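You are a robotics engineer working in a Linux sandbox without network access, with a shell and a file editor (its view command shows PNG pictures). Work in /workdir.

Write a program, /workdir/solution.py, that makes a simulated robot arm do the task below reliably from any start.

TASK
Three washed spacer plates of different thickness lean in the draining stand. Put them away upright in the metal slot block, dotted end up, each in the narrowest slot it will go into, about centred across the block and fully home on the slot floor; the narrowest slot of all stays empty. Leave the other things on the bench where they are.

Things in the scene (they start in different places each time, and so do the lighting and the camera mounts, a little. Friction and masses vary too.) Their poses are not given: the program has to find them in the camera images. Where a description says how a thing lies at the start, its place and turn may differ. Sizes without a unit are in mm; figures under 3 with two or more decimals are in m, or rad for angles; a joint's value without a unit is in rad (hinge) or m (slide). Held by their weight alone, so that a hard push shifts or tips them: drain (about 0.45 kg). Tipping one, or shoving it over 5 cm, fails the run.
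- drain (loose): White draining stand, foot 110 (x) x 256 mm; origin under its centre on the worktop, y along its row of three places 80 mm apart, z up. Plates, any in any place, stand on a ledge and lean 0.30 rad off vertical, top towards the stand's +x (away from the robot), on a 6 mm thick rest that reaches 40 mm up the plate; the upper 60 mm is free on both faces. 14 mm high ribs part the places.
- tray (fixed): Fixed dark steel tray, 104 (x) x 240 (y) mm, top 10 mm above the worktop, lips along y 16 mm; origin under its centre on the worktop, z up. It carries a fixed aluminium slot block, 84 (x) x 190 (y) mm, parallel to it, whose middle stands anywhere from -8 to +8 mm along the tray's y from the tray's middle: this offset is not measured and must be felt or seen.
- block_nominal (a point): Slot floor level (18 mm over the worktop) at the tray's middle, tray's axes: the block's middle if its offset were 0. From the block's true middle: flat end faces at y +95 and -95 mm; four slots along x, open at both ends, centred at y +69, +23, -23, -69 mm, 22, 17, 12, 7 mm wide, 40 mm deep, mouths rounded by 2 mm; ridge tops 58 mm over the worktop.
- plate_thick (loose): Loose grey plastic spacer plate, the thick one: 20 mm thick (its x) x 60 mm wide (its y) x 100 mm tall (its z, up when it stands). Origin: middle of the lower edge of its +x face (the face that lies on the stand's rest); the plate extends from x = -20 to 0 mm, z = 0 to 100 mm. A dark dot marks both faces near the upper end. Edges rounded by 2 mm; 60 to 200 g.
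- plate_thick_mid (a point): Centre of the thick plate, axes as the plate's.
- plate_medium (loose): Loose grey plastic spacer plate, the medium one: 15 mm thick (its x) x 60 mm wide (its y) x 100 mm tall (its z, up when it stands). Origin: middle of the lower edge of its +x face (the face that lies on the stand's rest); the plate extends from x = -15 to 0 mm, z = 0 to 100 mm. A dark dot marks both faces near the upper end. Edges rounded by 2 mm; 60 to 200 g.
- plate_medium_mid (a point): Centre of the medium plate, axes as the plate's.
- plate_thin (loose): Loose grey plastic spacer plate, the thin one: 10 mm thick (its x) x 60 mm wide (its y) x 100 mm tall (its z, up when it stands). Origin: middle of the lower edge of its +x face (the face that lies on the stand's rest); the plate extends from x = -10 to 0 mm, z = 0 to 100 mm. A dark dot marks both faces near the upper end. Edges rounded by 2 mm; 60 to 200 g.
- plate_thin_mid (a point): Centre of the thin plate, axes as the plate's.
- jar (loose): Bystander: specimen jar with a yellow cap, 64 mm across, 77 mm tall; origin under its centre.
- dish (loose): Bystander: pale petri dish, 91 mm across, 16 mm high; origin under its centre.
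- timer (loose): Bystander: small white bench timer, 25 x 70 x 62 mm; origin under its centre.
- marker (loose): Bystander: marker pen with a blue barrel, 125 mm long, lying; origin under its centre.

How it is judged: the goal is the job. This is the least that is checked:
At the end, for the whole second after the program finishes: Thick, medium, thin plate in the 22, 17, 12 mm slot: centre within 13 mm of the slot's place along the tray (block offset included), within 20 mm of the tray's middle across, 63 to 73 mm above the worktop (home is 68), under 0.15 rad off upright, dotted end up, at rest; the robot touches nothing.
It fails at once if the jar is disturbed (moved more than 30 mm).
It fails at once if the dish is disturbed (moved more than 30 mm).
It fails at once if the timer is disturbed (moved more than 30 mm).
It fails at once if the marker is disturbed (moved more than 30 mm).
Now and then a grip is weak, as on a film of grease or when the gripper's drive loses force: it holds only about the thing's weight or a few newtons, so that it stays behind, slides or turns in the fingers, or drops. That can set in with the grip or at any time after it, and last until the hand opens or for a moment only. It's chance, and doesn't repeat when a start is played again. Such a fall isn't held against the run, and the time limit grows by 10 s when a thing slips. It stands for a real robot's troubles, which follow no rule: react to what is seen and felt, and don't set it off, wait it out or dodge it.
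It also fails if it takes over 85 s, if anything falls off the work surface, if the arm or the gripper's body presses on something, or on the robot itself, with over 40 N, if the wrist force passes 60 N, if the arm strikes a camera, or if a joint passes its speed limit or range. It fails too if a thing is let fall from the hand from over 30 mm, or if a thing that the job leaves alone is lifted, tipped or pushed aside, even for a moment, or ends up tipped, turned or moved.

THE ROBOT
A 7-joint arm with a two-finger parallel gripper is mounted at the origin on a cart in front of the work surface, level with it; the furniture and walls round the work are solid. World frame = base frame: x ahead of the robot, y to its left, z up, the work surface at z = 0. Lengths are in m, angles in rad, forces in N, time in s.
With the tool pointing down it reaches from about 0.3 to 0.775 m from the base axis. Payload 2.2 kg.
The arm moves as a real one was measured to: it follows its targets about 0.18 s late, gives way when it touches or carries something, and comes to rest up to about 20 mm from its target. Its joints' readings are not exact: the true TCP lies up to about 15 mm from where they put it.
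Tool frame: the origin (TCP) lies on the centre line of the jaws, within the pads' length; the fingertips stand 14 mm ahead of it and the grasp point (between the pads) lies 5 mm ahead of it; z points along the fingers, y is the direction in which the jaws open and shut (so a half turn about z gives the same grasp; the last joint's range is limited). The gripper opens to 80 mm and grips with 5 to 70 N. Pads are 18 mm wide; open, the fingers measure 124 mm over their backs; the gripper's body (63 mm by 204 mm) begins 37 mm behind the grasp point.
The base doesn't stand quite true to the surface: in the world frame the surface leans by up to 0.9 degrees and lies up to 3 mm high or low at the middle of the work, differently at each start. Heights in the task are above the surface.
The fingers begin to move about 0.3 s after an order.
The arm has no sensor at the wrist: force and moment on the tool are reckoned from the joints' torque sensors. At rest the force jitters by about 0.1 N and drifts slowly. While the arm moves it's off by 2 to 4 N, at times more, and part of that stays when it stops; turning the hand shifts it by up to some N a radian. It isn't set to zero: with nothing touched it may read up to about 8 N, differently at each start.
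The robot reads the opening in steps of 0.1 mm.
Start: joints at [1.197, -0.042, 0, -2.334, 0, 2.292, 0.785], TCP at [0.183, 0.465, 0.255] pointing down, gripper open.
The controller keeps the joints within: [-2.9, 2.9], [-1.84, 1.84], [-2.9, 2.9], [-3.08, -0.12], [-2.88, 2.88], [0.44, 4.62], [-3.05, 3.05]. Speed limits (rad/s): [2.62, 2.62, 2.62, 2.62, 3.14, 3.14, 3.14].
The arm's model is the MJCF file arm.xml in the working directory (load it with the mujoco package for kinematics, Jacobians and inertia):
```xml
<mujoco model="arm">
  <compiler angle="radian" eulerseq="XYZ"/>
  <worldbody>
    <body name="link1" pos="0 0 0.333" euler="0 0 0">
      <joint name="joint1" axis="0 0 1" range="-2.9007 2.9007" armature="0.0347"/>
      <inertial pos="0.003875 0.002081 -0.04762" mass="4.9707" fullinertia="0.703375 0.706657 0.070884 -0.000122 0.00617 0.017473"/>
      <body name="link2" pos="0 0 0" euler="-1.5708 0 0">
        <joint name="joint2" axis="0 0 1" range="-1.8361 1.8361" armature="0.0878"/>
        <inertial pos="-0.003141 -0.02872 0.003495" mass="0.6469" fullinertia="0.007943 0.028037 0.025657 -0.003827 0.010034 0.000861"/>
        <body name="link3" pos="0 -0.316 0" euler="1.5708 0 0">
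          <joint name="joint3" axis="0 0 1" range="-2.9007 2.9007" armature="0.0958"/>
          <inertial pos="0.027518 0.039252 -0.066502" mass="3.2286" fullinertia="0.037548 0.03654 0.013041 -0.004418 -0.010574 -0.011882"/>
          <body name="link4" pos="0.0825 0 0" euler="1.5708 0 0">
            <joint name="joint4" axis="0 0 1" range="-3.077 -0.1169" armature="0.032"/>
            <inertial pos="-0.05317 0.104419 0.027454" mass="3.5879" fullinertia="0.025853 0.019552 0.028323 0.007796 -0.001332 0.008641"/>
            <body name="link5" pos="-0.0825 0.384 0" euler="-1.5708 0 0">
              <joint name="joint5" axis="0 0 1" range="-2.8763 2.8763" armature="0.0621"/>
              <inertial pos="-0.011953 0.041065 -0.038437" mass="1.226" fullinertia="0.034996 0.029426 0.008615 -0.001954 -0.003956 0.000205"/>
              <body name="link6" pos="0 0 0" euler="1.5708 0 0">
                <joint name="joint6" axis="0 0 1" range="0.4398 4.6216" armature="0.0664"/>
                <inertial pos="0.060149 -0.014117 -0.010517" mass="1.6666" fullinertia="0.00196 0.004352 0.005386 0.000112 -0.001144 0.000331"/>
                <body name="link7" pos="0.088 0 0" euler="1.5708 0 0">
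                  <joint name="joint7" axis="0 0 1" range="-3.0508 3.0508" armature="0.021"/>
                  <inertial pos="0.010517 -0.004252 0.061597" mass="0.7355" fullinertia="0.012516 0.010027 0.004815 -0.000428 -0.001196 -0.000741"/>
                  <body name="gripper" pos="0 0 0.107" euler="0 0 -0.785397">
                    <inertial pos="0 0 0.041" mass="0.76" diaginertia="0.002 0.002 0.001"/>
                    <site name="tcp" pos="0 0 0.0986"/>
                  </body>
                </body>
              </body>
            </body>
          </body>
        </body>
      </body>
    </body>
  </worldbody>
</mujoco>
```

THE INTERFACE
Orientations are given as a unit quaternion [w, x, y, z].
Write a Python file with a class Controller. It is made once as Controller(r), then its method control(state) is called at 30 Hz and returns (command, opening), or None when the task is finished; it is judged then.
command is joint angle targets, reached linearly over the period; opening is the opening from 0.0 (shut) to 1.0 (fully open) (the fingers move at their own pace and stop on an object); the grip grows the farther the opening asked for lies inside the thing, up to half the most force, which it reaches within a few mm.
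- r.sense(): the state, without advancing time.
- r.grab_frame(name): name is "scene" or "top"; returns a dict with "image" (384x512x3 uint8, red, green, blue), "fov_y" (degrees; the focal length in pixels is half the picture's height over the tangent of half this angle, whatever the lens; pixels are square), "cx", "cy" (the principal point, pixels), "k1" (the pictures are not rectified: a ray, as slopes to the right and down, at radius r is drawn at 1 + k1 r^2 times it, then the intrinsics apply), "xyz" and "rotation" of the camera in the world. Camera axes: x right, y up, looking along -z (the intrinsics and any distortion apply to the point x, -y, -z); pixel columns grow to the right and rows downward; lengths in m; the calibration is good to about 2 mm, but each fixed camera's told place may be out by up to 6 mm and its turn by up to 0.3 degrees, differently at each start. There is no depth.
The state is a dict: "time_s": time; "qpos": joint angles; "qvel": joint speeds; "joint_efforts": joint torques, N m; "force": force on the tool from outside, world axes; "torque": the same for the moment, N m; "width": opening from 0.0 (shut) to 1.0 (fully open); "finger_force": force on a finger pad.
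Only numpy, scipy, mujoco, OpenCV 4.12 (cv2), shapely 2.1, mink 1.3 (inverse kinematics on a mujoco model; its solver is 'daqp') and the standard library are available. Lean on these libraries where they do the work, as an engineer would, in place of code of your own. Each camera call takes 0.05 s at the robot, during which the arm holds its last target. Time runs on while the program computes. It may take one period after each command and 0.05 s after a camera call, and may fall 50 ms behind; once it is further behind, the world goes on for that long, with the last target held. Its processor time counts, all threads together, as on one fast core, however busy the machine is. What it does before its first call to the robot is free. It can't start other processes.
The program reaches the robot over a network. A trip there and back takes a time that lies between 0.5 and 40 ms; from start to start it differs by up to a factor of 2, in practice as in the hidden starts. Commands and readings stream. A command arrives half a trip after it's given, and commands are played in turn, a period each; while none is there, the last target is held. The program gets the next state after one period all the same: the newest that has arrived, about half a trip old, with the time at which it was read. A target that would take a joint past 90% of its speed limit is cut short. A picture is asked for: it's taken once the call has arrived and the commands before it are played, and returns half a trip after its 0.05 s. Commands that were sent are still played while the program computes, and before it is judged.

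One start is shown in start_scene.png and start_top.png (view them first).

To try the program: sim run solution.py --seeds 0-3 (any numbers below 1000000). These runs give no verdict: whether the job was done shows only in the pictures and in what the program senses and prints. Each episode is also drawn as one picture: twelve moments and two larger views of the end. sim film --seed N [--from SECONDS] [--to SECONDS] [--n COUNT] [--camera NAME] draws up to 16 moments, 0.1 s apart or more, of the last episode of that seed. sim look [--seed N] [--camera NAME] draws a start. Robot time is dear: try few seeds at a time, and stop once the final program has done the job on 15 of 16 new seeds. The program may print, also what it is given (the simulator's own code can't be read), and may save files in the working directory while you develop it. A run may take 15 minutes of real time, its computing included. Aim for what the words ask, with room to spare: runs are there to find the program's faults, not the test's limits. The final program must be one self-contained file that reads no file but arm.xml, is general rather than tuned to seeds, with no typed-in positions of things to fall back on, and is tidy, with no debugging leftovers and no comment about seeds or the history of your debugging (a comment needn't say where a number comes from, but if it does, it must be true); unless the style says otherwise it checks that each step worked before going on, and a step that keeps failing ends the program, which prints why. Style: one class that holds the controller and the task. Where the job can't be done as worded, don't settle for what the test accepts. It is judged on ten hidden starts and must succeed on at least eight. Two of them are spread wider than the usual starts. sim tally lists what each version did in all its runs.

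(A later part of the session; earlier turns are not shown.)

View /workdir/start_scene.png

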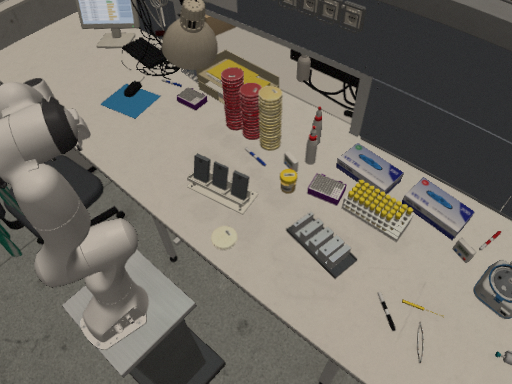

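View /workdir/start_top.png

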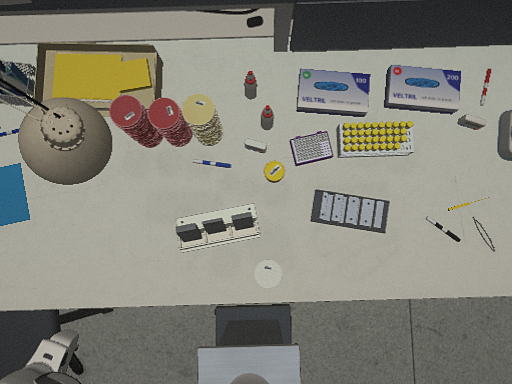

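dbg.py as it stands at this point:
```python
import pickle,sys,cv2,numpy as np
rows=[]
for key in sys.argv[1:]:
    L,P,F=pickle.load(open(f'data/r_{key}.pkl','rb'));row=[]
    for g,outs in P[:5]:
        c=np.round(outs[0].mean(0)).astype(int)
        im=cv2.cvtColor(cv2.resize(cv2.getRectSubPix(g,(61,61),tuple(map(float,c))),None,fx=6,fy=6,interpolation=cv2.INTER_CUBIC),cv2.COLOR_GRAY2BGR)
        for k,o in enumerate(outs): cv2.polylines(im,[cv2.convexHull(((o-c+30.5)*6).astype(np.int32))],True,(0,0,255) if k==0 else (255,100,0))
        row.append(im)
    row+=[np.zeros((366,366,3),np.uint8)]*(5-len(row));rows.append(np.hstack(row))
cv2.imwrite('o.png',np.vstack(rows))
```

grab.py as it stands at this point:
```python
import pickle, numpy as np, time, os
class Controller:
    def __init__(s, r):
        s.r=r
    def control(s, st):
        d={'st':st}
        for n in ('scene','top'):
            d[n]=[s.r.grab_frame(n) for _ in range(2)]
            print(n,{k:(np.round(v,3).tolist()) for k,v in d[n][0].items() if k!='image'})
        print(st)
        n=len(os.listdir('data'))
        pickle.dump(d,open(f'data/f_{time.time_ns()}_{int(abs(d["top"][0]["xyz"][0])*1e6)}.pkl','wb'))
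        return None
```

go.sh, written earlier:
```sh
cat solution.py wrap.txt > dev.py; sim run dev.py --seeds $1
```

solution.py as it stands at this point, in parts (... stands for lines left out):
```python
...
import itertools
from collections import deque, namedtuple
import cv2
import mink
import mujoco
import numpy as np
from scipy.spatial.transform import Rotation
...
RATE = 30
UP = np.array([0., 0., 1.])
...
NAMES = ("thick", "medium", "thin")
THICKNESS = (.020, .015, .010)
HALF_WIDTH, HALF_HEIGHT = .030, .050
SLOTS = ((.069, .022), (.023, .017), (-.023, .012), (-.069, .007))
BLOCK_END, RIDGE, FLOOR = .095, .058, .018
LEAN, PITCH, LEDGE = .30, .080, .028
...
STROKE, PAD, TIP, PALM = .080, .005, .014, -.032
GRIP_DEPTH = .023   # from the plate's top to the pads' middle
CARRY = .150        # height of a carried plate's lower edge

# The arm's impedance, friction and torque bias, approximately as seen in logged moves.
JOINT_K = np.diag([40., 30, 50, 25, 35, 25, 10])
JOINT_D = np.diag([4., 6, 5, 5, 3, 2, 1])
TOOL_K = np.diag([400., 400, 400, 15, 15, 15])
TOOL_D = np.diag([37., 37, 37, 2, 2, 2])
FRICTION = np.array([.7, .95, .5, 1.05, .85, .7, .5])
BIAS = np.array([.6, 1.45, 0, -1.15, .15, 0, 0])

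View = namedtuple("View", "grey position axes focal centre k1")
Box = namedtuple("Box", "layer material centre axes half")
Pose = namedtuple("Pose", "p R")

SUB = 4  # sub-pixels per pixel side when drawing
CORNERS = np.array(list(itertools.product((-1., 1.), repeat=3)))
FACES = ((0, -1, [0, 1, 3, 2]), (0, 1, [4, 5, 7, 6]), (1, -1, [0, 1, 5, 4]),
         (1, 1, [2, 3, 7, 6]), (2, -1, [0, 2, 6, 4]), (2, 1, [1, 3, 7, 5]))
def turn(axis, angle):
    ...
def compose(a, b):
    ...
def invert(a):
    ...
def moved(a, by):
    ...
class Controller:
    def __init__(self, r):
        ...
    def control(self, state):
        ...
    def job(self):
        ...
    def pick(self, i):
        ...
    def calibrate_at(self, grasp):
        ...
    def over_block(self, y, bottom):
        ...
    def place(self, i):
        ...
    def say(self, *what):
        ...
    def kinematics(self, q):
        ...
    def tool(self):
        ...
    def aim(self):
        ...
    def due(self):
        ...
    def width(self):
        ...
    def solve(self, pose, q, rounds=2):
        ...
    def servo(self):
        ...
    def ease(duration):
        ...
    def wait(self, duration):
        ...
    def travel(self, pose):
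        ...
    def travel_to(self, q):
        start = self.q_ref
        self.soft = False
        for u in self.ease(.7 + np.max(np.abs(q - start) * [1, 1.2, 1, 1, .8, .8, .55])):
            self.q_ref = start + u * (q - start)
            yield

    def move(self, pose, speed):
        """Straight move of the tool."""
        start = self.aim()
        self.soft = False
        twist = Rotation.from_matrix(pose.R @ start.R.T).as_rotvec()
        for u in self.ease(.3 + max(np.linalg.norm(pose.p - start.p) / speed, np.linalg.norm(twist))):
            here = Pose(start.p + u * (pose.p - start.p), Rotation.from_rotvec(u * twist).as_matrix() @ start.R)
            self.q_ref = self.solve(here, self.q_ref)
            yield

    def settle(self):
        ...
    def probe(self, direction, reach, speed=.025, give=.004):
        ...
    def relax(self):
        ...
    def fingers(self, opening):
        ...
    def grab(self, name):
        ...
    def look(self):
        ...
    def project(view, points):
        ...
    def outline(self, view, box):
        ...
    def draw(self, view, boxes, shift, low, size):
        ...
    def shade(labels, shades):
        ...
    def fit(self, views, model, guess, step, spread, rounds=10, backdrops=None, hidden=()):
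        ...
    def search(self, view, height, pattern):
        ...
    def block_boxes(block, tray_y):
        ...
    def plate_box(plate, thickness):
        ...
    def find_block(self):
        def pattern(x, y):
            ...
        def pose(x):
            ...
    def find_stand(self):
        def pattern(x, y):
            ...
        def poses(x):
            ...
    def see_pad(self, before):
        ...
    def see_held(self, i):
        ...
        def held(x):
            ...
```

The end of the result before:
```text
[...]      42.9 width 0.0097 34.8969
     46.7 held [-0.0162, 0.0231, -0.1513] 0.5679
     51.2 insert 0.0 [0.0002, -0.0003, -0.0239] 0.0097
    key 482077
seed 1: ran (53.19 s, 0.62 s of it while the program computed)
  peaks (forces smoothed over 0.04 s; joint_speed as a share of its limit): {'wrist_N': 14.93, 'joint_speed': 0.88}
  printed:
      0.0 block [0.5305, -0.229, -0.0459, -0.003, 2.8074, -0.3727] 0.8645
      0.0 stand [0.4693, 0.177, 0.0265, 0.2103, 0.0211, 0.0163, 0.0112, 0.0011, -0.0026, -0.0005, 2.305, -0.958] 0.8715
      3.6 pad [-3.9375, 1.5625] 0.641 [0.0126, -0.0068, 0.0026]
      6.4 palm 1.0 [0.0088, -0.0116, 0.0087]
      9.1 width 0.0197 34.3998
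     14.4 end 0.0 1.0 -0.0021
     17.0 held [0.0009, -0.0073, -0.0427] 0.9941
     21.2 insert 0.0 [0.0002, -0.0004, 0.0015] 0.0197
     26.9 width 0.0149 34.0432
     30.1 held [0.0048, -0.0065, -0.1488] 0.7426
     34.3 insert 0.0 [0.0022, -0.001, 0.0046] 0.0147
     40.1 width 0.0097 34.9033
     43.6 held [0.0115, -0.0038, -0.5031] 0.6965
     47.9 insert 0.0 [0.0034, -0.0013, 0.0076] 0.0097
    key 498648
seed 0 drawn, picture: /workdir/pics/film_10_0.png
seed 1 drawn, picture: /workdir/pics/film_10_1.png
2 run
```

```bash
cd /workdir; python dbg.py 482077 498648
```

View /workdir/o.png

View /workdir/pics/film_10_0.png

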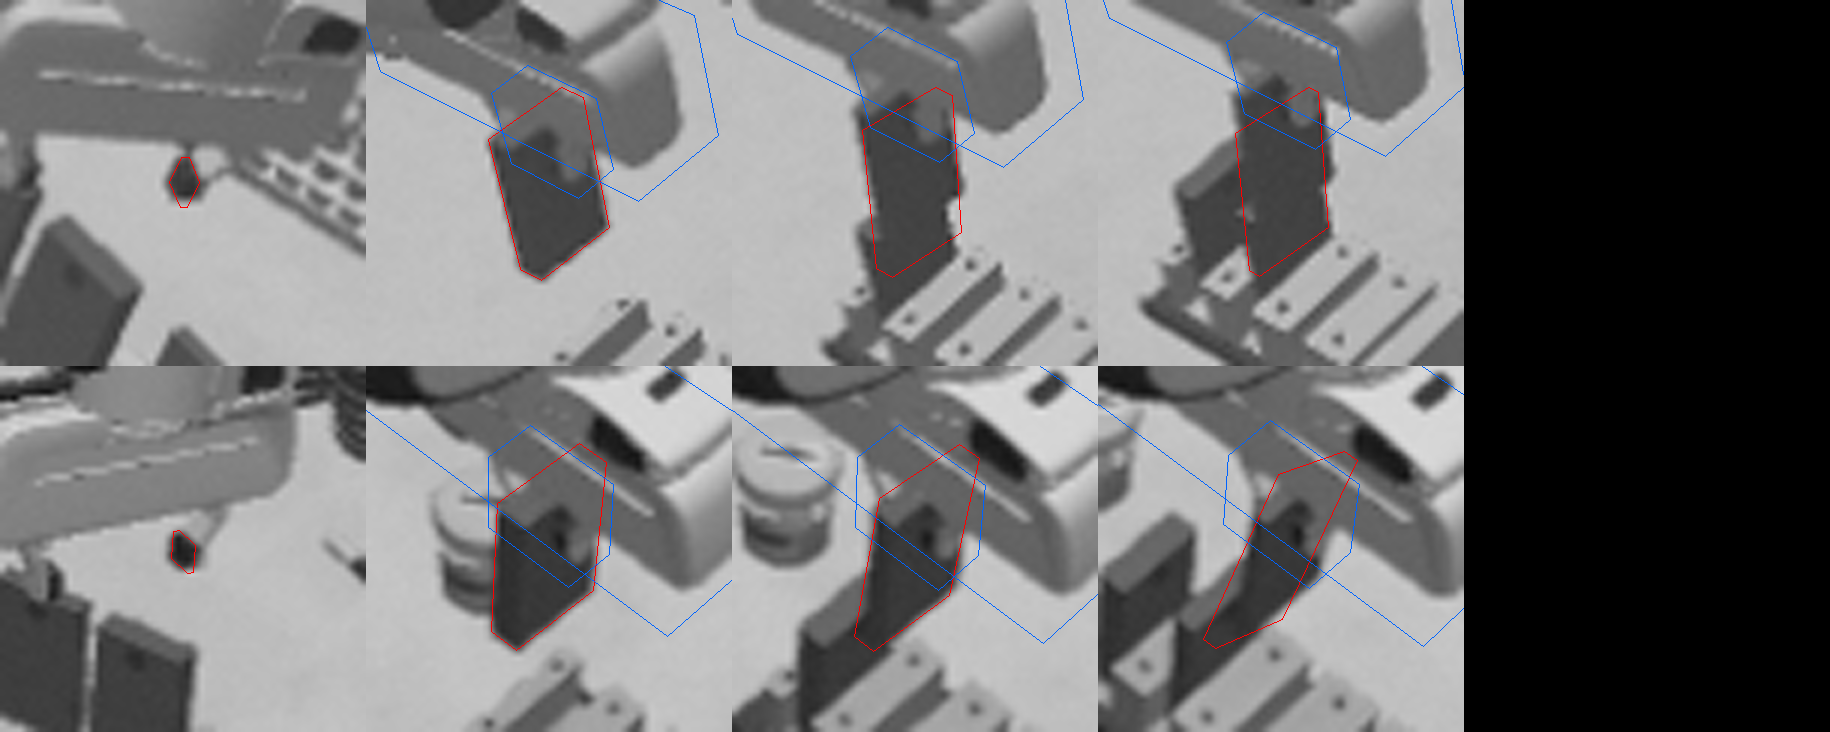

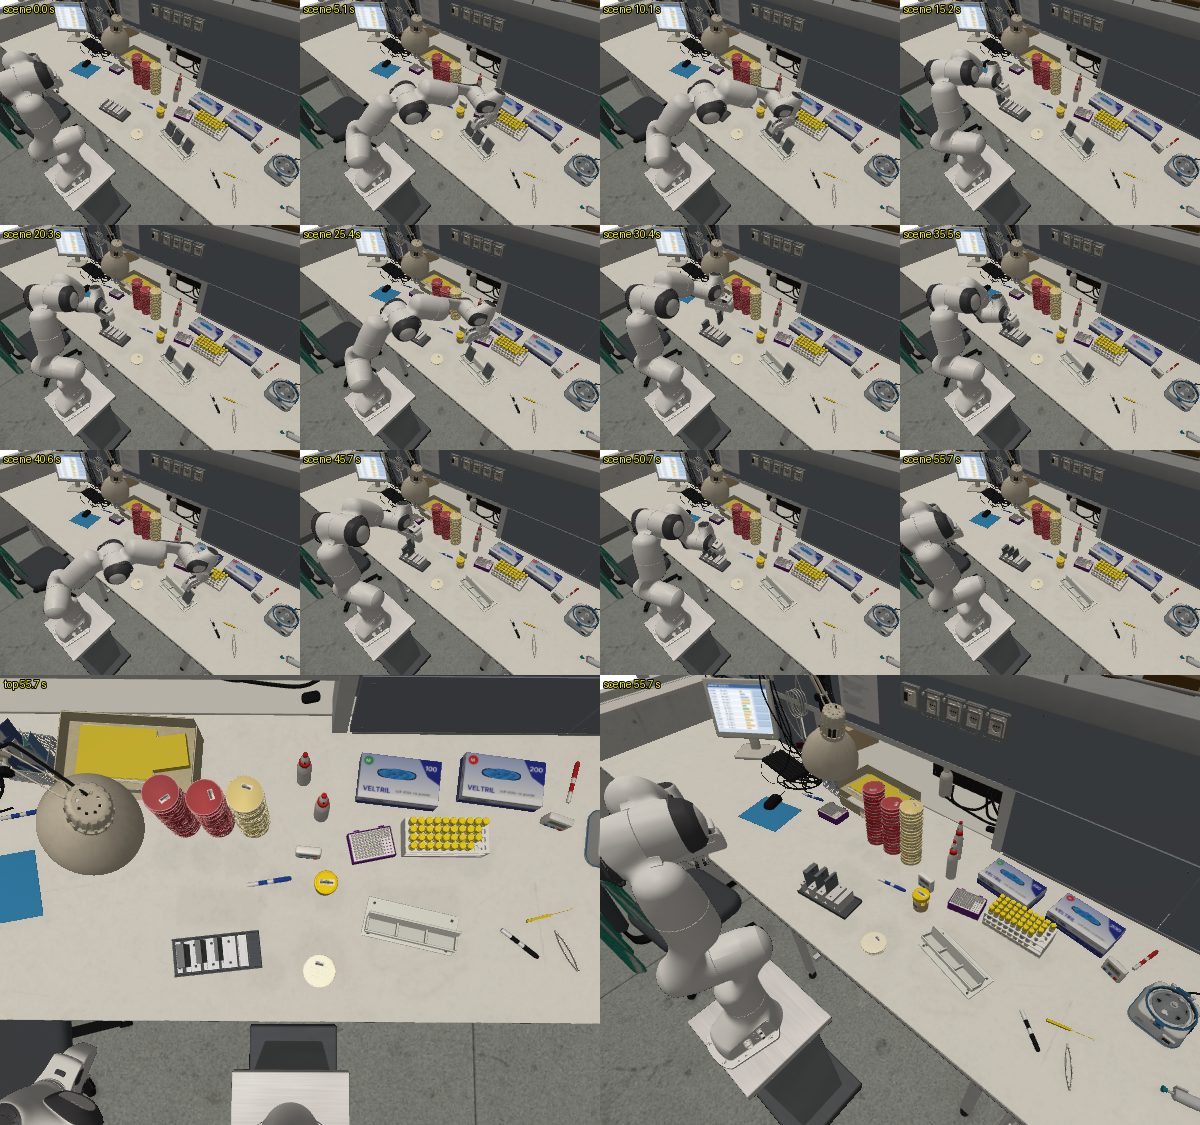

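```bash
cd /workdir; cat > an2.py <<'E'
import pickle,sys,numpy as np,mujoco
import matplotlib
E
cat > an2.py <<'E'
import pickle,sys,numpy as np
from solution import *
np.set_printoptions(precision=1,suppress=True,linewidth=170)
c=Controller(None);L,P,F=pickle.load(open(f'data/r_{sys.argv[1]}.pkl','rb'));a,b,n=float(sys.argv[2]),float(sys.argv[3]),int(sys.argv[4])
v=np.abs([l[0]['qvel'] for l in L]);print(v.max(0),[L[k][0]['time_s'] for k in v.argmax(0)])
for st,q,due,soft,op in [l for l in L if a<l[0]['time_s']<b][::n]:
    t,d=c.kinematics(st['qpos']),c.kinematics(due)
    print(f"{st['time_s']:5.2f}",int(soft),t.p*1e3,(t.p-d.p)*1e3,Rotation.from_matrix(t.R@d.R.T).as_rotvec()*1e3,st['force'],round(st['width']*80,1),round(st['finger_force'],1))
E
python an2.py 498648 0 24 5; python - <<'E'
import pickle,numpy as np
from solution import *
from scipy.optimize import least_squares
L,P,F=pickle.load(open('data/r_482077.pkl','rb'));V=[View(*f[2]) for f in F[:2]]
for n,a,b in [('lampcap',(64,120),(193,10)),('lamprim',(66,138),(190,50)),('stack1 top',(127,110),(233,77)),('stack2',(165,112),(250,92)),('stack3',(200,108),(270,94))]:
    r=least_squares(lambda p:np.r_[Controller.project(V[0],p)-a,Controller.project(V[1],p)-b],[.6,.2,.2]);print(n,r.x.round(3),r.fun.round())
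E
```

```text
[1.3 0.7 0.  1.  2.8 2.  2.5] [50.3833, 48.95, 44.25, 44.1833, 44.45, 44.2167, 44.4833]
 0.78 0 [182.4 465.  252.4] [0. 0. 0.] [ 0. -0. -0.] [-0.1 -2.4 -0.7] 80.0 0.0
 0.95 0 [182.2 464.5 250.2] [-0.9 -0.3 -2. ] [-3.6  1.4 -0.3] [-0.5 -1.3  0.1] 80.0 0.0
 1.12 0 [189.7 460.8 242.1] [-6.4  0.2 -8.6] [-10.9   4.4  -2.6] [-1.6 -1.7 -0.8] 80.0 0.0
 1.28 0 [225.7 448.9 236.5] [-7.3  2.5 -9.7] [-4.8  1.8 -2.4] [-1.1 -0.4 -0. ] 80.0 0.0
 1.45 0 [286.8 419.9 230.6] [-6.   4.4 -7.9] [-2.8  0.6 -2.6] [ 0.  -0.1 -0.7] 80.0 0.0
 1.62 0 [358.4 369.6 220.2] [-5.1  6.2 -7.9] [-3.7  1.  -1.2] [ 1.1  1.2 -0.9] 80.0 0.0
 1.78 0 [424.9 300.5 207. ] [-3.8  7.1 -9.5] [-5.2  3.4  1. ] [ 1.4 -0.4 -1.1] 80.0 0.0
 1.95 0 [473.7 225.1 194.9] [ -2.4   6.1 -10.5] [-5.   6.3  2.8] [ 3.3 -1.1 -1.2] 80.0 0.0
 2.12 0 [501.2 160.9 186.5] [ -2.    4.  -10.3] [-3.3  7.9  3.6] [ 2.6 -3.1 -2.5] 80.0 0.0
 2.28 0 [512.7 122.  182.6] [-2.4  2.5 -9.2] [-1.9  7.2  2.4] [ 2.4 -2.  -2.3] 80.0 0.0
 2.45 0 [515.9 109.8 183.1] [-2.3  2.5 -7.1] [-1.   2.7  1.5] [ 1.8 -0.8 -2.4] 80.0 0.0
 2.62 0 [516.7 110.  183.9] [-1.7  3.1 -6.1] [-0.8  1.6  1.7] [ 1.4 -0.  -2.4] 80.0 0.0
 2.78 0 [516.6 108.6 184.2] [-1.8  1.8 -5.9] [-1.   4.   0.4] [ 1.2  0.1 -2.6] 80.0 0.0
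 2.95 0 [516.4 108.1 184.5] [-2.   1.3 -5.6] [-1.   6.   0.6] [ 1.   0.1 -2.8] 80.0 0.0
 3.12 0 [516.6 108.2 184.9] [-1.8  1.4 -5.1] [-1.1  6.6  0.8] [ 1.2  0.1 -2.6] 80.0 0.0
 3.28 0 [516.6 108.4 185.3] [-1.8  1.6 -4.8] [-1.2  7.3  1.1] [ 1.1  0.1 -2.6] 80.0 0.0
 3.45 0 [516.6 108.5 185.3] [-1.8  1.7 -4.8] [-0.9  7.4  1.2] [ 0.9  0.3 -2.6] 80.0 0.0
 3.68 0 [516.6 108.2 185.3] [-1.8  1.4 -4.8] [-0.7  7.8  0.6] [ 1.3  0.1 -2.7] 80.0 0.0
 3.85 0 [516.6 108.1 185.4] [-1.9  1.4 -4.1] [-1.7  7.8 -2.2] [ 1.2  0.5 -3. ] 80.0 0.0
 4.02 0 [516.6 105.9 180.7] [-3.4  1.  -0.7] [-5.9 11.9 -9.2] [ 1.   0.3 -1.5] 80.0 0.0
 4.18 0 [519.1 102.3 163.9] [-3.7  0.7 -2.8] [-3.3 14.  -0.2] [ 2.7  0.  -2.6] 80.0 0.0
 4.35 0 [521.6  99.6 149.7] [-3.3  0.5 -5.9] [ 1.7 15.5 13. ] [ 1.7  1.3 -3.5] 80.0 0.0
 4.52 0 [522.8  99.4 149.2] [-2.4  0.7 -4.3] [ 2.4 12.1 12.3] [ 2.1  0.7 -3.3] 80.0 0.0
 4.68 0 [522.5  99.5 147.9] [-1.1  1.1 -0.1] [1.5 7.3 7.1] [ 2.2  1.1 -2.2] 80.0 0.0
 4.85 0 [517.   98.3 131.4] [-1.8  1.  -0.6] [-0.1  7.2  5.8] [ 3.3  0.7 -1.4] 80.0 0.0
 5.02 0 [511.6  97.1 113.1] [-2.9  0.7 -5. ] [-0.1  8.9  5.6] [ 2.8  0.  -2.8] 80.0 0.0
 5.18 0 [511.5  96.8 111.1] [-2.2  0.5 -4.2] [0.  6.6 4.1] [ 2.8  0.6 -1.4] 80.0 0.0
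 5.35 0 [511.4  97.  111.5] [-1.4  0.9 -0.9] [-0.2  5.8  2.6] [ 3.2  0.8 -1.5] 80.0 0.0
 5.52 0 [509.5  96.6 108.3] [-2.1  0.8 -0.2] [-0.4  6.9  2.5] [ 3.1  0.6 -1. ] 80.0 0.0
 5.68 0 [508.4  96.2 102.7] [-2.   0.6 -1.7] [-0.2  5.8  2.3] [ 2.4  0.8 -1.5] 80.0 0.0
 5.85 0 [508.9  96.2 101.5] [-0.3  0.9  1.1] [0.2 2.1 2.9] [2.4 0.6 2.2] 80.0 0.0
 6.02 1 [509.4  96.3 101.3] [1.4 1.2 4.8] [ 0.6 -1.1  2.3] [1.9 0.8 6.7] 80.0 0.0
 6.18 1 [509.7  96.4 101.3] [2.2 1.4 6.6] [ 0.9 -3.3  1.8] [2.8 0.7 3.2] 80.0 0.0
 6.35 1 [509.7  96.4 101.3] [0.7 0.5 2.2] [ 0.3 -1.1  0.6] [2.5 0.6 2.9] 80.0 0.0
 6.52 0 [509.7  96.4 101.3] [-0.   0.1 -0. ] [ 0.  -0.   0.1] [2.4 0.2 3.1] 80.0 0.0
 6.68 0 [509.7  95.6 103.5] [ 0.5  1.2 -3.7] [ 0.  -1.2  0. ] [ 2.   1.  -2.1] 80.0 0.0
 6.85 0 [508.7  91.9 112.1] [ 0.2  0.4 -3.9] [-3.3  2.  -0.7] [ 2.6  1.2 -1.5] 80.0 0.0
 7.02 0 [508.3  91.1 113.9] [-0.1 -0.2 -2.8] [-3.6  3.7 -2.1] [ 3.4  1.2 -1.9] 80.0 0.0
 7.18 0 [507.7  91.  113.7] [-0.7 -0.3 -3. ] [-3.8  4.6 -2. ] [ 2.8  0.9 -2.2] 80.0 0.0
 7.35 0 [507.6  90.9 113.7] [-0.9 -0.3 -2.9] [-3.3  4.8 -0.4] [ 2.9  0.8 -2.1] 80.0 0.0
 7.52 0 [507.6  90.9 113.8] [-0.8 -0.3 -2.9] [-2.9  4.8  0.8] [ 2.7  0.9 -1.9] 80.0 0.0
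 7.68 0 [507.6  90.9 113.7] [-0.9 -0.3 -2.9] [-2.9  4.8  0.8] [ 2.9  0.8 -1.8] 80.0 0.0
 7.85 0 [507.6  90.9 113.8] [-0.8 -0.3 -2.9] [-2.9  4.8  0.9] [ 2.9  1.  -1.9] 80.0 0.0
 8.02 0 [507.6  91.1 113.7] [-0.9 -0.2 -2.9] [-2.  5.  1.] [ 3.1  0.8 -1.7] 80.0 0.0
 8.18 0 [507.6  91.1 113.8] [-0.9 -0.1 -2.9] [-1.7  5.   0.8] [ 3.3  0.9 -1.7] 80.0 0.0
 8.35 0 [507.6  91.1 113.8] [-0.9 -0.1 -2.9] [-1.7  5.1  0.8] [ 3.   0.8 -1.7] 77.9 0.0
 8.52 0 [507.6  91.1 113.8] [-0.9 -0.1 -2.9] [-1.7  5.   0.8] [ 2.8  0.8 -1.6] 62.7 0.0
 8.68 0 [507.6  91.1 113.8] [-0.9 -0.1 -2.9] [-1.5  5.   0.5] [ 2.9  0.9 -1.7] 46.2 0.0
 8.85 0 [507.6  91.2 113.8] [-0.9 -0.1 -2.9] [-1.4  5.   0.3] [ 3.   1.  -1.7] 29.6 0.0
 9.02 0 [507.4  91.1 113.8] [-1.  -0.1 -2.8] [-1.4  5.1  0.3] [ 3.3  0.7 -2.6] 19.7 34.4
 9.18 0 [507.5  91.1 113.9] [-1.  -0.1 -3.3] [-1.3  5.   0.3] [ 3.4  0.7 -3.3] 19.7 34.4
 9.35 0 [507.8  91.4 125.7] [-0.6  0.1 -9.6] [0.8 2.4 1.5] [ 2.8  1.2 -5.7] 19.7 34.4
 9.52 0 [506.2  91.  170.2] [-2.3 -0.2 -9.4] [1.  3.7 1.5] [ 3.   0.9 -3.8] 19.7 34.4
 9.68 0 [506.   90.8 220. ] [-2.5 -0.4 -2.6] [0.5 1.7 0.8] [ 3.8  0.7 -1.4] 19.7 34.4
 9.85 0 [505.5  90.6 236.9] [-2.9 -0.6 -1.5] [-0.4  5.3  0.4] [ 2.2  0.8 -2.2] 19.7 34.4
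10.02 0 [504.9  90.3 232.1] [-4.   0.1 -6.5] [ 0.1 15.4  9.3] [ 1.6  1.3 -4.8] 19.7 34.4
10.18 0 [510.5  82.  232.8] [-2.3  1.5 -5.4] [ 5.8 12.8 25.7] [ 3.3  1.6 -3.2] 19.7 34.4
10.35 0 [520.2  57.4 233.1] [-1.   0.9 -4.5] [ 9.4  9.6 28.7] [ 2.2 -0.6 -2.9] 19.7 34.4
10.52 0 [530.1  20.1 231.9] [-1.7  0.6 -5.3] [ 6.9 10.  29.4] [ 1.5 -1.1 -2.9] 19.7 34.4
10.68 0 [538.8 -23.8 231.8] [-1.4  0.8 -5.6] [ 3.6  8.9 24.7] [-1.3 -3.3 -2.7] 19.7 34.4
10.85 0 [543.3 -67.  233.1] [-1.3 -0.2 -5.4] [ 3.9  7.5 14.3] [-2.9 -2.3 -2. ] 19.7 34.4
11.02 0 [543.7 -99.  234.4] [-1.8 -0.6 -5.4] [2.2 7.2 6.1] [-4.4 -2.8 -2.4] 19.7 34.4
11.18 0 [ 543.2 -114.1  235.1] [-2.   0.3 -5.5] [1.7 7.1 2. ] [-5.6 -2.5 -2.3] 19.7 34.4
11.35 0 [ 543.  -116.8  235.2] [-2.   0.9 -5.5] [2.1 9.5 5. ] [-5.5 -2.4 -2.9] 19.7 34.4
11.52 0 [ 542.8 -116.8  231.2] [-2.2  0.9 -0.1] [2.2 9.8 5.1] [-5.1 -2.7  0.2] 19.7 34.4
11.68 0 [ 542.  -116.6  195.4] [-3.   1.1  0.5] [2.1 9.5 5.1] [-6.1 -3.  -2.4] 19.7 34.4
11.85 0 [ 541.1 -116.4  155.1] [-3.9  1.3 -9.4] [ 3.1 13.8  5.1] [-6.5 -3.1 -4.6] 19.7 34.4
12.02 0 [ 542.4 -116.7  152.6] [-2.6  1.  -7.3] [ 2.5 11.2  5.1] [-5.4 -3.  -2.1] 19.7 34.4
12.18 0 [ 542.8 -116.8  151.9] [-2.2  0.9 -0.9] [ 2.5 11.   4.9] [-5.6 -3.  -2.3] 19.7 34.4
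12.35 0 [ 543.  -116.8  143.2] [-2.   0.9 -1.3] [ 2.4 10.7  3.2] [-5.5 -3.1 -1.5] 19.7 34.4
12.52 0 [ 542.9 -116.8  132. ] [-2.1  0.9 -4.1] [ 2.3 10.4  2.6] [-6.1 -2.1 -0.7] 19.7 34.4
12.68 0 [ 542.9 -116.8  124.8] [-2.1  0.9 -5.9] [ 2.3 10.1  2.7] [-7.7 -1.2 -2.5] 19.7 34.4
12.85 0 [ 543.5 -116.9  126.4] [-1.5  0.8 -4.2] [1.6 7.1 2.6] [-6.4 -1.4 -0.7] 19.7 34.4
13.02 0 [ 543.5 -117.   126.5] [-1.5  1.1 -4.2] [1.6 7.1 2. ] [-6.4 -1.4 -1. ] 19.7 34.4
13.18 0 [ 542.9 -120.2  126.5] [-1.9  1.4 -4.2] [ 1.6  6.9 -3.8] [-6.6 -1.5 -1.2] 19.7 34.4
13.35 0 [ 542.4 -124.8  127.1] [-2.3  1.  -3.6] [ 1.7  6.9 -7.5] [-6.  -1.2 -1. ] 19.7 34.4
13.52 0 [ 542.3 -129.   128. ] [-2.1  1.  -2.7] [ 1.7  6.9 -4.5] [-5.8 -0.9 -0.7] 19.7 34.4
13.68 0 [ 541.8 -133.1  128.4] [-2.4  1.1 -2.3] [ 1.6  6.  -2.8] [-5.6 -1.2 -1.5] 19.7 34.4
13.85 0 [ 541.8 -137.5  128.2] [-2.2  0.8 -2.5] [ 1.4  5.3 -1.3] [-5.7  1.2 -1.6] 19.7 34.2
14.02 1 [ 542.4 -137.9  127.7] [-1.5  4.5 -3. ] [ 3.2 10.  -0.1] [-6.1  2.9 -2.1] 19.7 34.3
14.18 1 [ 542.3 -137.7  127.6] [-1.4  7.5 -3.1] [ 3.9 10.4  1.2] [-5.6  0.7 -2.4] 19.7 34.3
14.35 1 [ 542.3 -137.9  127.6] [-0.8  3.6 -1.5] [2.  5.2 0.4] [-5.6  2.2 -1.7] 19.7 34.3
14.52 0 [ 542.2 -137.6  127.2] [-0.1  0.2 -0.3] [0.3 0.5 0.3] [-5.5  0.4 -1.8] 19.7 34.3
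14.68 0 [ 541.6 -136.3  125.8] [-0.8 -0.7 -1.7] [1.6 3.1 1.3] [-5.4 -1.2 -2.2] 19.7 34.4
14.85 0 [ 541.2 -132.8  124.9] [-1.3 -0.  -2.6] [2.2 5.6 6.5] [-5.5 -0.8 -2.2] 19.7 34.4
15.02 0 [ 541.3 -132.6  129.6] [-1.2  0.2 -8.1] [2.2 6.  4.9] [-5.5 -2.2 -4.6] 19.7 34.4
15.18 0 [ 542.3 -132.8  157.4] [-0.2  0.  -5.7] [3.  9.3 4.1] [-5.6 -2.4 -0.8] 19.7 34.4
15.35 0 [ 542.3 -132.8  165.7] [-0.2  0.3 -2.4] [3.  9.5 3.2] [-5.8 -1.8 -3.3] 19.7 34.4
15.52 0 [ 542.1 -139.   175.1] [ -0.4   3.6 -10. ] [ 2.4  7.4 -3.3] [-5.8 -1.1 -5.2] 19.7 34.4
15.68 0 [ 542.3 -159.5  211.3] [-0.2  2.3 -8.1] [ 4.   9.3 -4.7] [-6.2 -1.6 -2.4] 19.7 34.4
15.85 0 [ 542.6 -174.7  238.1] [ 0.1 -1.6 -1.4] [ 3.7  6.3 -4.5] [-6.7 -2.8 -0.7] 19.7 34.4
16.02 0 [ 542.1 -173.   237. ] [-0.3  0.8 -3.7] [ 3.4  5.4 -0.9] [-7.2 -1.9 -2.2] 19.7 34.4
16.18 0 [ 541.5 -171.6  235.1] [-0.9  2.2 -5.6] [3.3 5.  1.1] [-7.2 -2.4 -2. ] 19.7 34.4
16.35 0 [ 541.9 -171.8  236.1] [-0.5  2.  -4.6] [3.4 5.6 1.1] [-7.1 -2.5 -2.2] 19.7 34.4
16.52 0 [ 542.1 -171.9  236.7] [-0.3  1.9 -4. ] [3.6 6.2 0.9] [-7.2 -2.5 -2.3] 19.7 34.4
16.68 0 [ 542.1 -172.   236.7] [-0.3  1.8 -4. ] [3.6 6.2 0.8] [-7.2 -2.4 -2.2] 19.7 34.4
16.85 0 [ 542.1 -172.   236.7] [-0.3  1.8 -4. ] [3.6 6.2 0.8] [-7.3 -2.4 -2.1] 19.7 34.4
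17.08 0 [ 542.1 -172.   236.7] [-0.4  1.7 -4. ] [3.6 6.2 0.7] [-7.3 -2.6 -2. ] 19.7 34.4
17.25 0 [ 541.9 -172.1  236.3] [-0.5  1.7 -2.2] [3.7 7.4 0.5] [-7.  -2.4 -0.8] 19.7 34.4
17.42 0 [ 541.5 -173.3  214.3] [-0.7  0.4  2.8] [ 1.   9.8 -1.4] [-5.9 -2.2 -0.2] 19.7 34.4
17.58 0 [ 540.2 -173.5  164.6] [-1.8  0.2 -5.3] [ 2.  14.2 -1.1] [-5.6 -1.4 -3.9] 19.7 34.4
17.75 0 [ 540.3 -173.5  140. ] [ -1.5   0.3 -11.7] [ 2.2 13.2 -0.4] [-5.6 -1.2 -5. ] 19.7 34.4
17.92 0 [ 541.1 -173.6  145.8] [-0.7  0.1 -4.8] [ 1.5  8.8 -0.6] [-5.7 -0.9 -1.8] 19.7 34.4
18.08 0 [ 541.  -173.5  146.3] [-0.8  0.2 -3. ] [2.2 8.3 0. ] [-6.2 -1.1 -2.5] 19.7 34.4
18.25 0 [ 540.6 -173.4  145.8] [-1.2  0.3 -3.6] [1.9 7.5 0. ] [-5.9 -1.5 -2.2] 19.7 34.4
18.42 0 [ 540.5 -173.4  145.5] [-1.3  0.4 -3.8] [1.8 7.1 0. ] [-6.3 -1.5 -2.3] 19.7 34.4
18.58 0 [ 540.5 -173.4  145.5] [-1.3  0.4 -3.8] [1.8 7.1 0. ] [-6.1 -1.5 -2.2] 19.7 34.4
18.75 0 [ 540.5 -173.4  145.5] [-1.3  0.4 -3.8] [ 1.8  7.1 -0. ] [-6.  -1.6 -2.1] 19.7 34.4
18.92 0 [ 540.5 -173.4  145.6] [-1.3  0.4 -3.8] [1.8 7.1 0. ] [-6.1 -1.7 -2.2] 19.7 34.4
19.08 0 [ 540.5 -173.4  145.5] [-1.3  0.4 -3.8] [1.8 7.1 0. ] [-6.1 -1.7 -2.1] 19.7 34.4
19.25 0 [ 540.5 -173.4  145.5] [-1.3  0.4 -3.6] [ 1.8  7.1 -0.1] [-6.  -1.9 -1.9] 19.7 34.4
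19.42 0 [ 540.7 -173.4  142.9] [-1.1  0.4 -1.5] [ 2.7  6.1 -0.4] [-5.8 -1.9 -1.9] 19.7 34.4
19.58 0 [ 541.  -173.5  134.4] [-0.9  0.2 -3.4] [2.4 5.5 0.1] [-5.9 -2.6 -2.2] 19.7 34.4
19.75 0 [ 540.9 -173.6  126.4] [-0.9  0.2 -4.6] [ 2.1  5.6 -0.1] [-6.7 -2.7 -2.4] 19.7 34.4
19.92 0 [ 540.8 -173.6  120.6] [-1.1  0.2 -3.8] [ 2.   6.  -0.2] [-6.3 -2.8 -2.3] 19.7 34.4
20.08 0 [ 540.5 -173.6  114.7] [-1.3  0.2 -3. ] [ 1.8  6.2 -0.4] [-6.8 -2.9 -2.4] 19.7 34.4
20.25 0 [ 540.2 -173.5  107.6] [-1.6  0.2 -3.5] [ 2.1  6.5 -0.8] [-6.5 -2.7 -2.7] 19.7 34.4
20.42 0 [ 540.8 -173.6  103.1] [-1.   0.1 -1.3] [ 1.7  2.8 -0.2] [-6.9 -1.7  1.2] 19.7 34.4
20.58 1 [ 540.9 -173.6  102.9] [-0.9  0.1  5.2] [ 1.4  2.2 -0.2] [-8.6 -1.8  6.6] 19.7 34.3
20.75 1 [ 541.5 -173.9  102.8] [-0.3 -0.1 11.7] [ 0.4 -0.7 -0.3] [-9.8 -1.9 11. ] 19.7 34.4
20.92 1 [ 542.  -174.1  102.9] [ 0.2 -0.4 16.2] [-0.6 -3.4 -0.4] [-8.5 -1.8  3.5] 19.7 34.5
21.08 1 [ 542.  -174.1  102.8] [ 0.  -0.2  8. ] [-0.3 -1.7 -0.2] [-6.8 -1.9  8.3] 19.7 34.5
21.25 1 [ 542.  -174.1  102.9] [ 0.1 -0.   0.1] [-0.1 -0.2 -0. ] [-7.2 -1.9  4.9] 19.7 34.5
21.42 1 [ 542.  -174.1  103. ] [ 0.1 -0.   0.2] [-0.1 -0.3 -0. ] [-7.6 -1.8  4.1] 19.7 34.5
21.58 1 [ 541.9 -174.1  102.7] [-0.1  0.  -0.1] [ 0.1  0.3 -0. ] [-5.9 -2.4 -1.4] 24.3 0.0
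21.75 1 [ 541.7 -174.   102.2] [-0.3  0.1 -0.6] [ 0.3  1.  -0. ] [-6.1 -2.4 -1.2] 26.9 0.0
21.92 0 [ 541.7 -174.   102.2] [-0.3  0.1 -0.6] [ 0.3  1.  -0. ] [-6.2 -2.4 -1.2] 27.0 0.0
22.08 0 [ 542.3 -174.2  105.9] [ 0.4 -0.1 -5.6] [-0.2 -1.3 -0.1] [-5.8 -2.3 -3.4] 27.0 0.0
22.25 0 [ 543.2 -174.1  139. ] [ 1.2  0.  -8. ] [ 0.6 -3.   0.8] [-5.2 -2.5 -1.1] 27.0 0.0
22.42 0 [ 542.3 -173.3  179.9] [ 0.3  0.8 -1. ] [ 3.  -1.2  2.2] [-6.2 -1.9  1.1] 27.0 0.0
22.58 0 [ 541.8 -173.   188.2] [-0.1  1.   0.4] [3.9 0.2 2.3] [-5.8 -1.8  0.3] 27.0 0.0
22.75 0 [ 542.2 -167.7  183.7] [-1.7 -1.8 -3.8] [  3.    1.8 -11.5] [-5.9 -3.7 -0.8] 27.0 0.0
22.92 0 [ 548.7 -134.2  182.9] [-1.9 -3.4 -3.6] [  0.   -0.8 -17.8] [-4.7 -3.6 -0.5] 34.7 0.0
23.08 0 [556.4 -69.2 183.4] [-0.3 -2.8 -1.9] [ -2.5  -1.7 -14.9] [-2.  -2.4 -0.4] 44.6 0.0
23.25 0 [554.   12.3 182.3] [ 0.9 -1.7 -2.7] [-1.6 -1.4 -9.3] [ 0.6 -3.4 -1.2] 45.0 0.0
23.42 0 [539.3  89.1 181.9] [ 0.9 -0.3 -4.1] [ 3.3  1.5 -1.2] [ 2.6 -0.1 -1.9] 45.0 0.0
23.58 0 [520.8 142.8 183.9] [-0.1  0.6 -3.7] [3.3 3.6 7.2] [ 2.3  2.1 -2.2] 45.0 0.0
23.75 0 [509.9 167.1 186.2] [-0.9  1.  -2.3] [ 3.5  2.1 10.5] [ 2.7  1.8 -2.4] 45.0 0.0
23.92 0 [508.9 168.6 186.5] [-0.4 -0.8 -2.1] [2.5 1.1 5.1] [ 3.7 -0.  -2.6] 45.0 0.0
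lampcap [0.715 0.347 0.563] [ 0. -0. -1.  0.]
lamprim [0.724 0.422 0.385] [ 1. -1. -2.  0.]
stack1 top [0.834 0.324 0.247] [ 1. -1. -3.  0.]
stack2 [0.838 0.231 0.214] [ 1. -1. -2.  0.]
stack3 [0.839 0.129 0.248] [ 1. -1. -2.  0.]
```

```bash
cd /workdir; python - <<'E'
s=open('solution.py').read()
s=s.replace("BIAS = np.array([.6, 1.45, 0, -1.15, .15, 0, 0])","BIAS = np.array([-.6, -1.45, 0, 1.15, -.15, 0, 0])")
s=s.replace("""        for u in self.ease(.3 + max(np.linalg.norm(pose.p - start.p) / speed, np.linalg.norm(twist))):""","""        swing = np.abs(self.solve(pose, self.q_ref, 6) - self.q_ref).max()
        for u in self.ease(.3 + max(1.9 * np.linalg.norm(pose.p - start.p) ** .5, 1.3 * swing)):""")
s=s.replace("def move(self, pose, speed):","def move(self, pose):")
import re
s=re.sub(r"(yield from self\.move\(.*), \.\d+\)\n",r"\1)\n",s)
s=s.replace("""            yield from self.move(self.over_block(y, CARRY))
        else:
            yield from self.travel(self.over_block(y, CARRY))""","""            yield from self.move(self.over_block(.11, CARRY))
        else:
            yield from self.travel(self.over_block(.11, CARRY))""")
s=s.replace("""        yield
        yield from self.move(self.over_block(y, RIDGE + .010))
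""","""        yield
        yield from self.move(self.over_block(y, CARRY - .01))
""")
open('solution.py','w').write(s)
w=open('wrap.txt').read().replace("s.soft,s.opening))","s.soft,out))");open('wrap.txt','w').write(w)
E
sed -i '/print/d' grab.py; sim run grab.py --seeds 4-27 | tail -1; cat > an3.py <<'E'
import pickle,glob,numpy as np
from solution import *
class R:
    def grab_frame(s,n): return s.d[n][0]
for fn in sorted(glob.glob('data/f_*')):
    r=R();r.d=pickle.load(open(fn,'rb'));c=Controller(r);c.state={'time_s':0};c.first=c.look();c.find_block();c.find_stand()
E
python an3.py | sort -s -k2,2; sh go.sh 2-5
```

```text
24 run
  0.0 block [0.5305, -0.2291, -0.0458, -0.003, 2.6661, -0.2313] 0.8648
  0.0 block [0.4594, 0.1042, -0.2248, -0.0012, -2.1835, 0.328] 0.8959
  0.0 block [0.453, -0.3074, -0.1703, 0.002, -0.8629, -0.1196] 0.8686
  0.0 block [0.471, 0.2128, 0.1093, -0.0057, -1.1318, -0.5303] 0.8775
  0.0 block [0.4867, 0.1787, -0.1664, -0.007, 0.319, 0.6706] 0.8846
  0.0 block [0.5606, 0.1363, -0.0817, 0.0064, -0.6237, -2.9193] 0.8866
  0.0 block [0.4986, -0.3183, -0.2301, -0.0004, 0.7905, 1.0009] 0.8756
  0.0 block [0.5051, -0.225, 0.161, 0.0036, -0.49, 0.4439] 0.8648
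  0.0 block [0.5216, 0.1402, -0.0642, 0.0033, 1.8534, -0.4928] 0.8747
  0.0 block [0.4807, 0.1513, 0.1675, -0.0052, 0.4341, -2.0479] 0.8693
  0.0 block [0.5382, -0.2831, 0.2081, 0.0001, -2.1334, 0.3417] 0.8841
  0.0 block [0.4044, 0.1225, -0.1837, 0.0013, 0.5268, 1.1114] 0.8844
  0.0 block [0.4794, -0.2584, -0.1939, 0.0088, 2.1202, 1.1457] 0.8653
  0.0 block [0.4916, 0.1914, -0.0786, -0.0043, 0.8106, 1.2939] 0.8915
  0.0 block [0.5344, -0.2163, -0.25, 0.0045, -0.5475, 1.8537] 0.8817
  0.0 block [0.5391, -0.2226, 0.1126, -0.0036, 0.0884, -0.7953] 0.8782
  0.0 block [0.4438, -0.2404, 0.1755, 0.005, -1.5122, -2.7098] 0.8924
  0.0 block [0.457, -0.324, 0.0367, 0.0038, 2.1884, 1.5119] 0.8541
  0.0 block [0.4761, 0.1645, 0.0549, 0.0037, 1.0866, -1.5177] 0.8863
  0.0 block [0.5198, -0.2565, 0.0193, -0.0057, -0.6816, 3.759] 0.8448
  0.0 block [0.4539, -0.3486, 0.2441, -0.0023, -0.535, -1.9933] 0.8881
  0.0 block [0.5252, 0.1129, -0.195, 0.0043, -0.1913, 0.0317] 0.8985
  0.0 block [0.4502, -0.2801, 0.1664, -0.0016, -2.1879, 0.3505] 0.8804
  0.0 block [0.4926, 0.112, -0.1457, 0.0001, -0.9389, -0.8045] 0.8834
  0.0 block [0.5182, -0.302, -0.206, -0.0016, 2.0138, 0.7717] 0.8537
  0.0 block [0.4597, 0.0861, 0.1449, -0.0047, 2.2721, -0.1365] 0.8675
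  0.0 block [0.5402, 0.1754, -0.1692, -0.0012, 0.3588, 0.7375] 0.8801
  0.0 block [0.4737, -0.3401, -0.1502, 0.0025, -1.2865, 0.0475] 0.8949
  0.0 stand [0.4688, 0.1793, 0.0265, 0.2101, 0.0212, 0.0163, 0.0113, -0.0013, -0.0051, -0.003, 2.3044, -0.9661] 0.8717
  0.0 stand [0.4518, -0.2887, 0.0264, -0.2792, 0.0151, 0.02, 0.01, -0.0005, 0.0031, -0.0017, -2.8342, 0.3808] 0.8941
  0.0 stand [0.4987, 0.0891, 0.017, -0.0032, 0.0195, 0.0096, 0.0145, -0.0003, -0.0012, 0.0002, -0.8337, -2.2291] 0.8385
  0.0 stand [0.5434, -0.3263, 0.0262, -0.228, 0.0109, 0.0209, 0.0154, -0.0069, 0.0011, -0.0009, -1.0785, 0.1434] 0.901
  0.0 stand [0.4779, -0.2215, 0.0217, -0.0724, 0.0116, 0.0216, 0.0166, -0.0021, 0.0015, 0.0002, 0.8493, -1.6449] 0.8951
  0.0 stand [0.535, -0.352, 0.0259, -0.142, 0.0168, 0.0213, 0.011, 0.0068, 0.0006, 0.0049, -1.4188, -4.0833] 0.8604
  0.0 stand [0.499, 0.13, 0.0216, -0.1777, 0.0158, 0.0108, 0.0209, 0.0042, 0.0014, 0.0, -0.8059, -0.9772] 0.8908
  0.0 stand [0.499, 0.1246, 0.0253, -0.2384, 0.0201, 0.0104, 0.0155, -0.0112, -0.0051, -0.0036, -0.24, -1.7071] 0.8975
  0.0 stand [0.4653, -0.2921, 0.0258, 0.0904, 0.0165, 0.0212, 0.0106, -0.0058, -0.004, 0.0006, 1.1126, -2.0843] 0.8796
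  0.0 stand [0.5106, -0.3031, 0.0323, -0.1772, 0.011, 0.0209, 0.0158, 0.0018, -0.0019, 0.005, 0.4535, -0.9577] 0.865
  0.0 stand [0.5378, 0.1479, 0.0242, 0.0221, 0.0163, 0.0211, 0.011, 0.0002, -0.002, 0.0026, -2.4638, -0.3376] 0.8401
  0.0 stand [0.4984, -0.2569, 0.0287, -0.1844, 0.0098, 0.0145, 0.0193, -0.0055, -0.0012, -0.0014, 0.2545, 0.2027] 0.8812
  0.0 stand [0.4999, 0.1502, 0.0247, -0.1125, 0.0149, 0.0196, 0.0099, -0.0025, 0.0004, -0.0002, 1.3424, 0.568] 0.8043
  0.0 stand [0.4825, -0.3157, 0.0203, -0.2775, 0.0158, 0.0208, 0.0108, -0.0052, -0.0081, -0.0021, 0.2832, 0.9673] 0.8533
  0.0 stand [0.4758, 0.2023, 0.0235, -0.0277, 0.0211, 0.0164, 0.0111, -0.0016, 0.0012, 0.0029, -0.9709, -0.1391] 0.8976
  0.0 stand [0.4648, 0.1678, 0.0221, 0.2728, 0.0102, 0.0152, 0.02, 0.0035, 0.0007, 0.0026, -0.0359, -1.7751] 0.8886
  0.0 stand [0.4283, 0.169, 0.0214, 0.0417, 0.0208, 0.0109, 0.0158, 0.0037, 0.0051, 0.0028, -0.3758, -3.7183] 0.8739
  0.0 stand [0.542, 0.1818, 0.0266, -0.2375, 0.0148, 0.0198, 0.0097, 0.0007, 0.0006, 0.0012, 1.6216, -0.3268] 0.8512
  0.0 stand [0.4612, -0.3236, 0.0261, -0.1056, 0.02, 0.0151, 0.0101, 0.0092, 0.0063, 0.0045, 1.167, -2.1205] 0.8642
  0.0 stand [0.4204, 0.2047, 0.0285, -0.1754, 0.0101, 0.0152, 0.02, -0.0013, -0.0013, 0.0038, -1.4705, 2.4824] 0.8998
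  0.0 stand [0.5315, 0.0878, 0.0286, -0.0662, 0.0198, 0.0148, 0.0095, 0.0018, 0.0083, 0.0033, 0.2916, -1.423] 0.9007
  0.0 stand [0.4982, -0.2357, 0.0258, -0.2016, 0.0115, 0.0165, 0.0215, -0.0037, -0.0016, 0.001, -0.1444, -0.9757] 0.8552
  0.0 stand [0.5384, 0.1816, 0.0207, 0.0621, 0.0106, 0.0159, 0.021, -0.0031, -0.0008, 0.0043, -1.7479, -0.4258] 0.8899
  0.0 stand [0.5346, -0.2542, 0.0272, -0.0682, 0.0101, 0.02, 0.0148, -0.0013, 0.0011, 0.0038, -1.1838, -2.2926] 0.8614
  0.0 stand [0.4844, 0.1186, 0.0136, 0.0196, 0.0156, 0.0107, 0.0212, -0.0034, -0.0011, 0.0019, 1.2483, -3.0995] 0.8576
  0.0 stand [0.5001, -0.335, 0.023, -0.1195, 0.0166, 0.0217, 0.0112, -0.0006, -0.0013, -0.0013, 1.2047, -1.361] 0.8702
  0.0 stand [0.5091, -0.2692, 0.0191, 0.1181, 0.0164, 0.021, 0.0108, -0.003, -0.0012, 0.0032, 0.2407, -2.7088] 0.8807
  0.0 stand [0.5572, 0.2181, 0.0184, 0.0029, 0.0102, 0.0153, 0.0203, -0.0007, 0.0003, -0.0006, -1.0181, -2.5542] 0.8269
seed 2: ran (60.96 s, 0.66 s of it while the program computed)
  peaks (forces smoothed over 0.04 s; joint_speed as a share of its limit): {'wrist_N': 14.97, 'joint_speed': 0.73}
  printed:
      0.0 block [0.4594, 0.1042, -0.2248, -0.0012, -2.187, 0.3296] 0.895
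      0.0 stand [0.4517, -0.2889, 0.026, -0.2794, 0.0151, 0.02, 0.01, -0.0003, 0.0033, -0.0015, -2.8475, 0.3029] 0.8931
      3.5 pad [-1.4375, -1.1875] 0.65 [0.0005, -0.0052, -0.0017]
      6.3 palm 1.0 [-0.004, -0.0079, 0.0054]
      8.0 width 0.0199 34.2787
     14.0 end 0.0 1.0 0.0058
     17.0 held [-0.0069, -0.0022, -0.0358] 0.9887
     21.7 insert 0.0 [0.0011, 0.0005, 0.0026] 0.0197
     28.5 width 0.0147 34.6501
     32.6 held [-0.0077, -0.0017, -0.0444] 0.99
     37.0 insert 0.0 [0.001, -0.0002, 0.0021] 0.0147
     42.6 width 0.0097 34.8139
     46.6 held [-0.0079, -0.0032, -0.0328] 0.9892
     49.9 insert 0.0 [0.0029, 0.0016, 0.042] 0.0097
     52.9 insert 0.003 [0.0039, 0.0037, 0.042] 0.0097
     56.0 insert -0.003 [0.003, -0.0015, 0.0018] 0.0097
    key 464046
seed 3: ran (54.09 s, 0.63 s of it while the program computed)
  peaks (forces smoothed over 0.04 s; joint_speed as a share of its limit): {'wrist_N': 13.08, 'joint_speed': 0.57}
  printed:
      0.0 block [0.453, -0.3074, -0.1703, 0.0021, -0.8729, -0.0938] 0.8693
      0.0 stand [0.4984, 0.0889, 0.0206, -0.0037, 0.0192, 0.0094, 0.0144, -0.0004, -0.0014, -0.0001, -0.8256, -1.6575] 0.8393
      2.9 pad [-1.3125, 2.6875] 0.5693 [0.0077, 0.0015, 0.0064]
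      5.8 palm 1.0 [0.0051, -0.0011, 0.0102]
      7.5 width 0.0199 34.332
     13.2 end 0.0 1.0 -0.0012
     16.3 held [0.0001, -0.0114, -0.03] 0.9943
     21.0 insert 0.0 [0.0009, -0.0005, 0.0011] 0.0197
     26.2 width 0.0149 33.918
     28.9 held [0.0011, -0.009, -0.002] 0.9949
     34.0 insert 0.0 [0.0013, -0.0005, -0.002] 0.0148
     39.9 width 0.0097 34.8867
     43.3 held [0.0027, -0.0114, -0.0372] 0.9917
     48.3 insert 0.0 [0.0008, -0.0011, 0.0004] 0.0097
    key 462134
seed 4: ran (62.38 s, 0.62 s of it while the program computed)
  peaks (forces smoothed over 0.04 s; joint_speed as a share of its limit): {'wrist_N': 13.75, 'joint_speed': 0.74}
  printed:
      0.0 block [0.4867, 0.1787, -0.1664, -0.007, 0.3141, 0.6724] 0.8861
      0.0 stand [0.4779, -0.2211, 0.0226, -0.0726, 0.0116, 0.0216, 0.0165, -0.0024, 0.0011, -0.0002, 0.8693, -1.4393] 0.8947
      3.3 pad [-4.0625, 2.6875] 0.4465 [0.0129, -0.0053, 0.0058]
      6.2 palm 1.0 [0.0063, -0.0096, 0.0166]
      7.9 width 0.0197 34.5404
     14.0 end 0.0 1.0 0.0046
     17.0 held [-0.0065, -0.0113, -0.0516] 0.9939
     21.7 insert 0.0 [0.0011, 0.0011, 0.0023] 0.0197
     28.4 width 0.0148 34.4022
     32.5 held [-0.0065, -0.0108, -0.0497] 0.9929
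     37.1 insert 0.0 [0.0006, 0.0001, 0.003] 0.0148
     43.5 width 0.0097 34.8537
     47.7 held [-0.0059, -0.0132, -0.0556] 0.9945
     51.7 insert 0.0 [0.0025, 0.0011, 0.0444] 0.0097
     54.6 insert 0.003 [0.0012, 0.0026, 0.0445] 0.0097
     57.5 insert -0.003 [0.0018, -0.0012, 0.0044] 0.0097
    key 495526
seed 5: ran (60.86 s, 0.6 s of it while the program computed)
  peaks (forces smoothed over 0.04 s; joint_speed as a share of its limit): {'wrist_N': 12.0, 'joint_speed': 0.55}
  printed:
      0.0 block [0.4985, -0.3183, -0.2302, -0.0004, 0.8017, 0.994] 0.8781
      0.0 stand [0.4991, 0.1303, 0.0222, -0.1778, 0.0158, 0.0108, 0.0209, 0.0038, 0.001, -0.0003, -0.7855, -0.8886] 0.8911
      2.5 pad [-1.6875, 2.9375] 0.6242 [0.0099, 0.0003, 0.0072]
      5.2 palm 1.0 [0.0049, -0.0062, 0.0144]
      7.0 width 0.0199 34.3258
     12.8 end 0.0 1.0 -0.0035
     15.8 held [-0.002, -0.015, -0.0288] 0.9918
     20.6 insert 0.0 [0.0008, -0.0004, 0.0021] 0.0197
     25.6 width 0.0148 34.4196
     28.3 held [-0.001, -0.0111, -0.033] 0.9943
     32.5 insert 0.0 [0.0007, -0.0008, 0.0011] 0.0147
     37.6 width 0.0097 34.6599
     40.2 held [-0.0015, -0.0118, -0.0322] 0.9897
     44.2 insert 0.0 [-0.002, -0.0008, 0.0315] 0.0097
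     47.2 insert 0.003 [-0.0003, 0.0029, 0.0425] 0.0097
     49.5 insert -0.003 [0.0015, -0.004, 0.0427] 0.0097
     51.6 insert 0.006 [0.0, 0.0062, 0.0428] 0.0097
     54.7 insert -0.006 [0.0017, -0.0072, 0.0427] 0.0097
    key 457160
seed 2 drawn, picture: /workdir/pics/film_38_2.png
seed 3 drawn, picture: /workdir/pics/film_38_3.png
seed 4 drawn, picture: /workdir/pics/film_38_4.png
seed 5 drawn, picture: /workdir/pics/film_38_5.png
4 run
```

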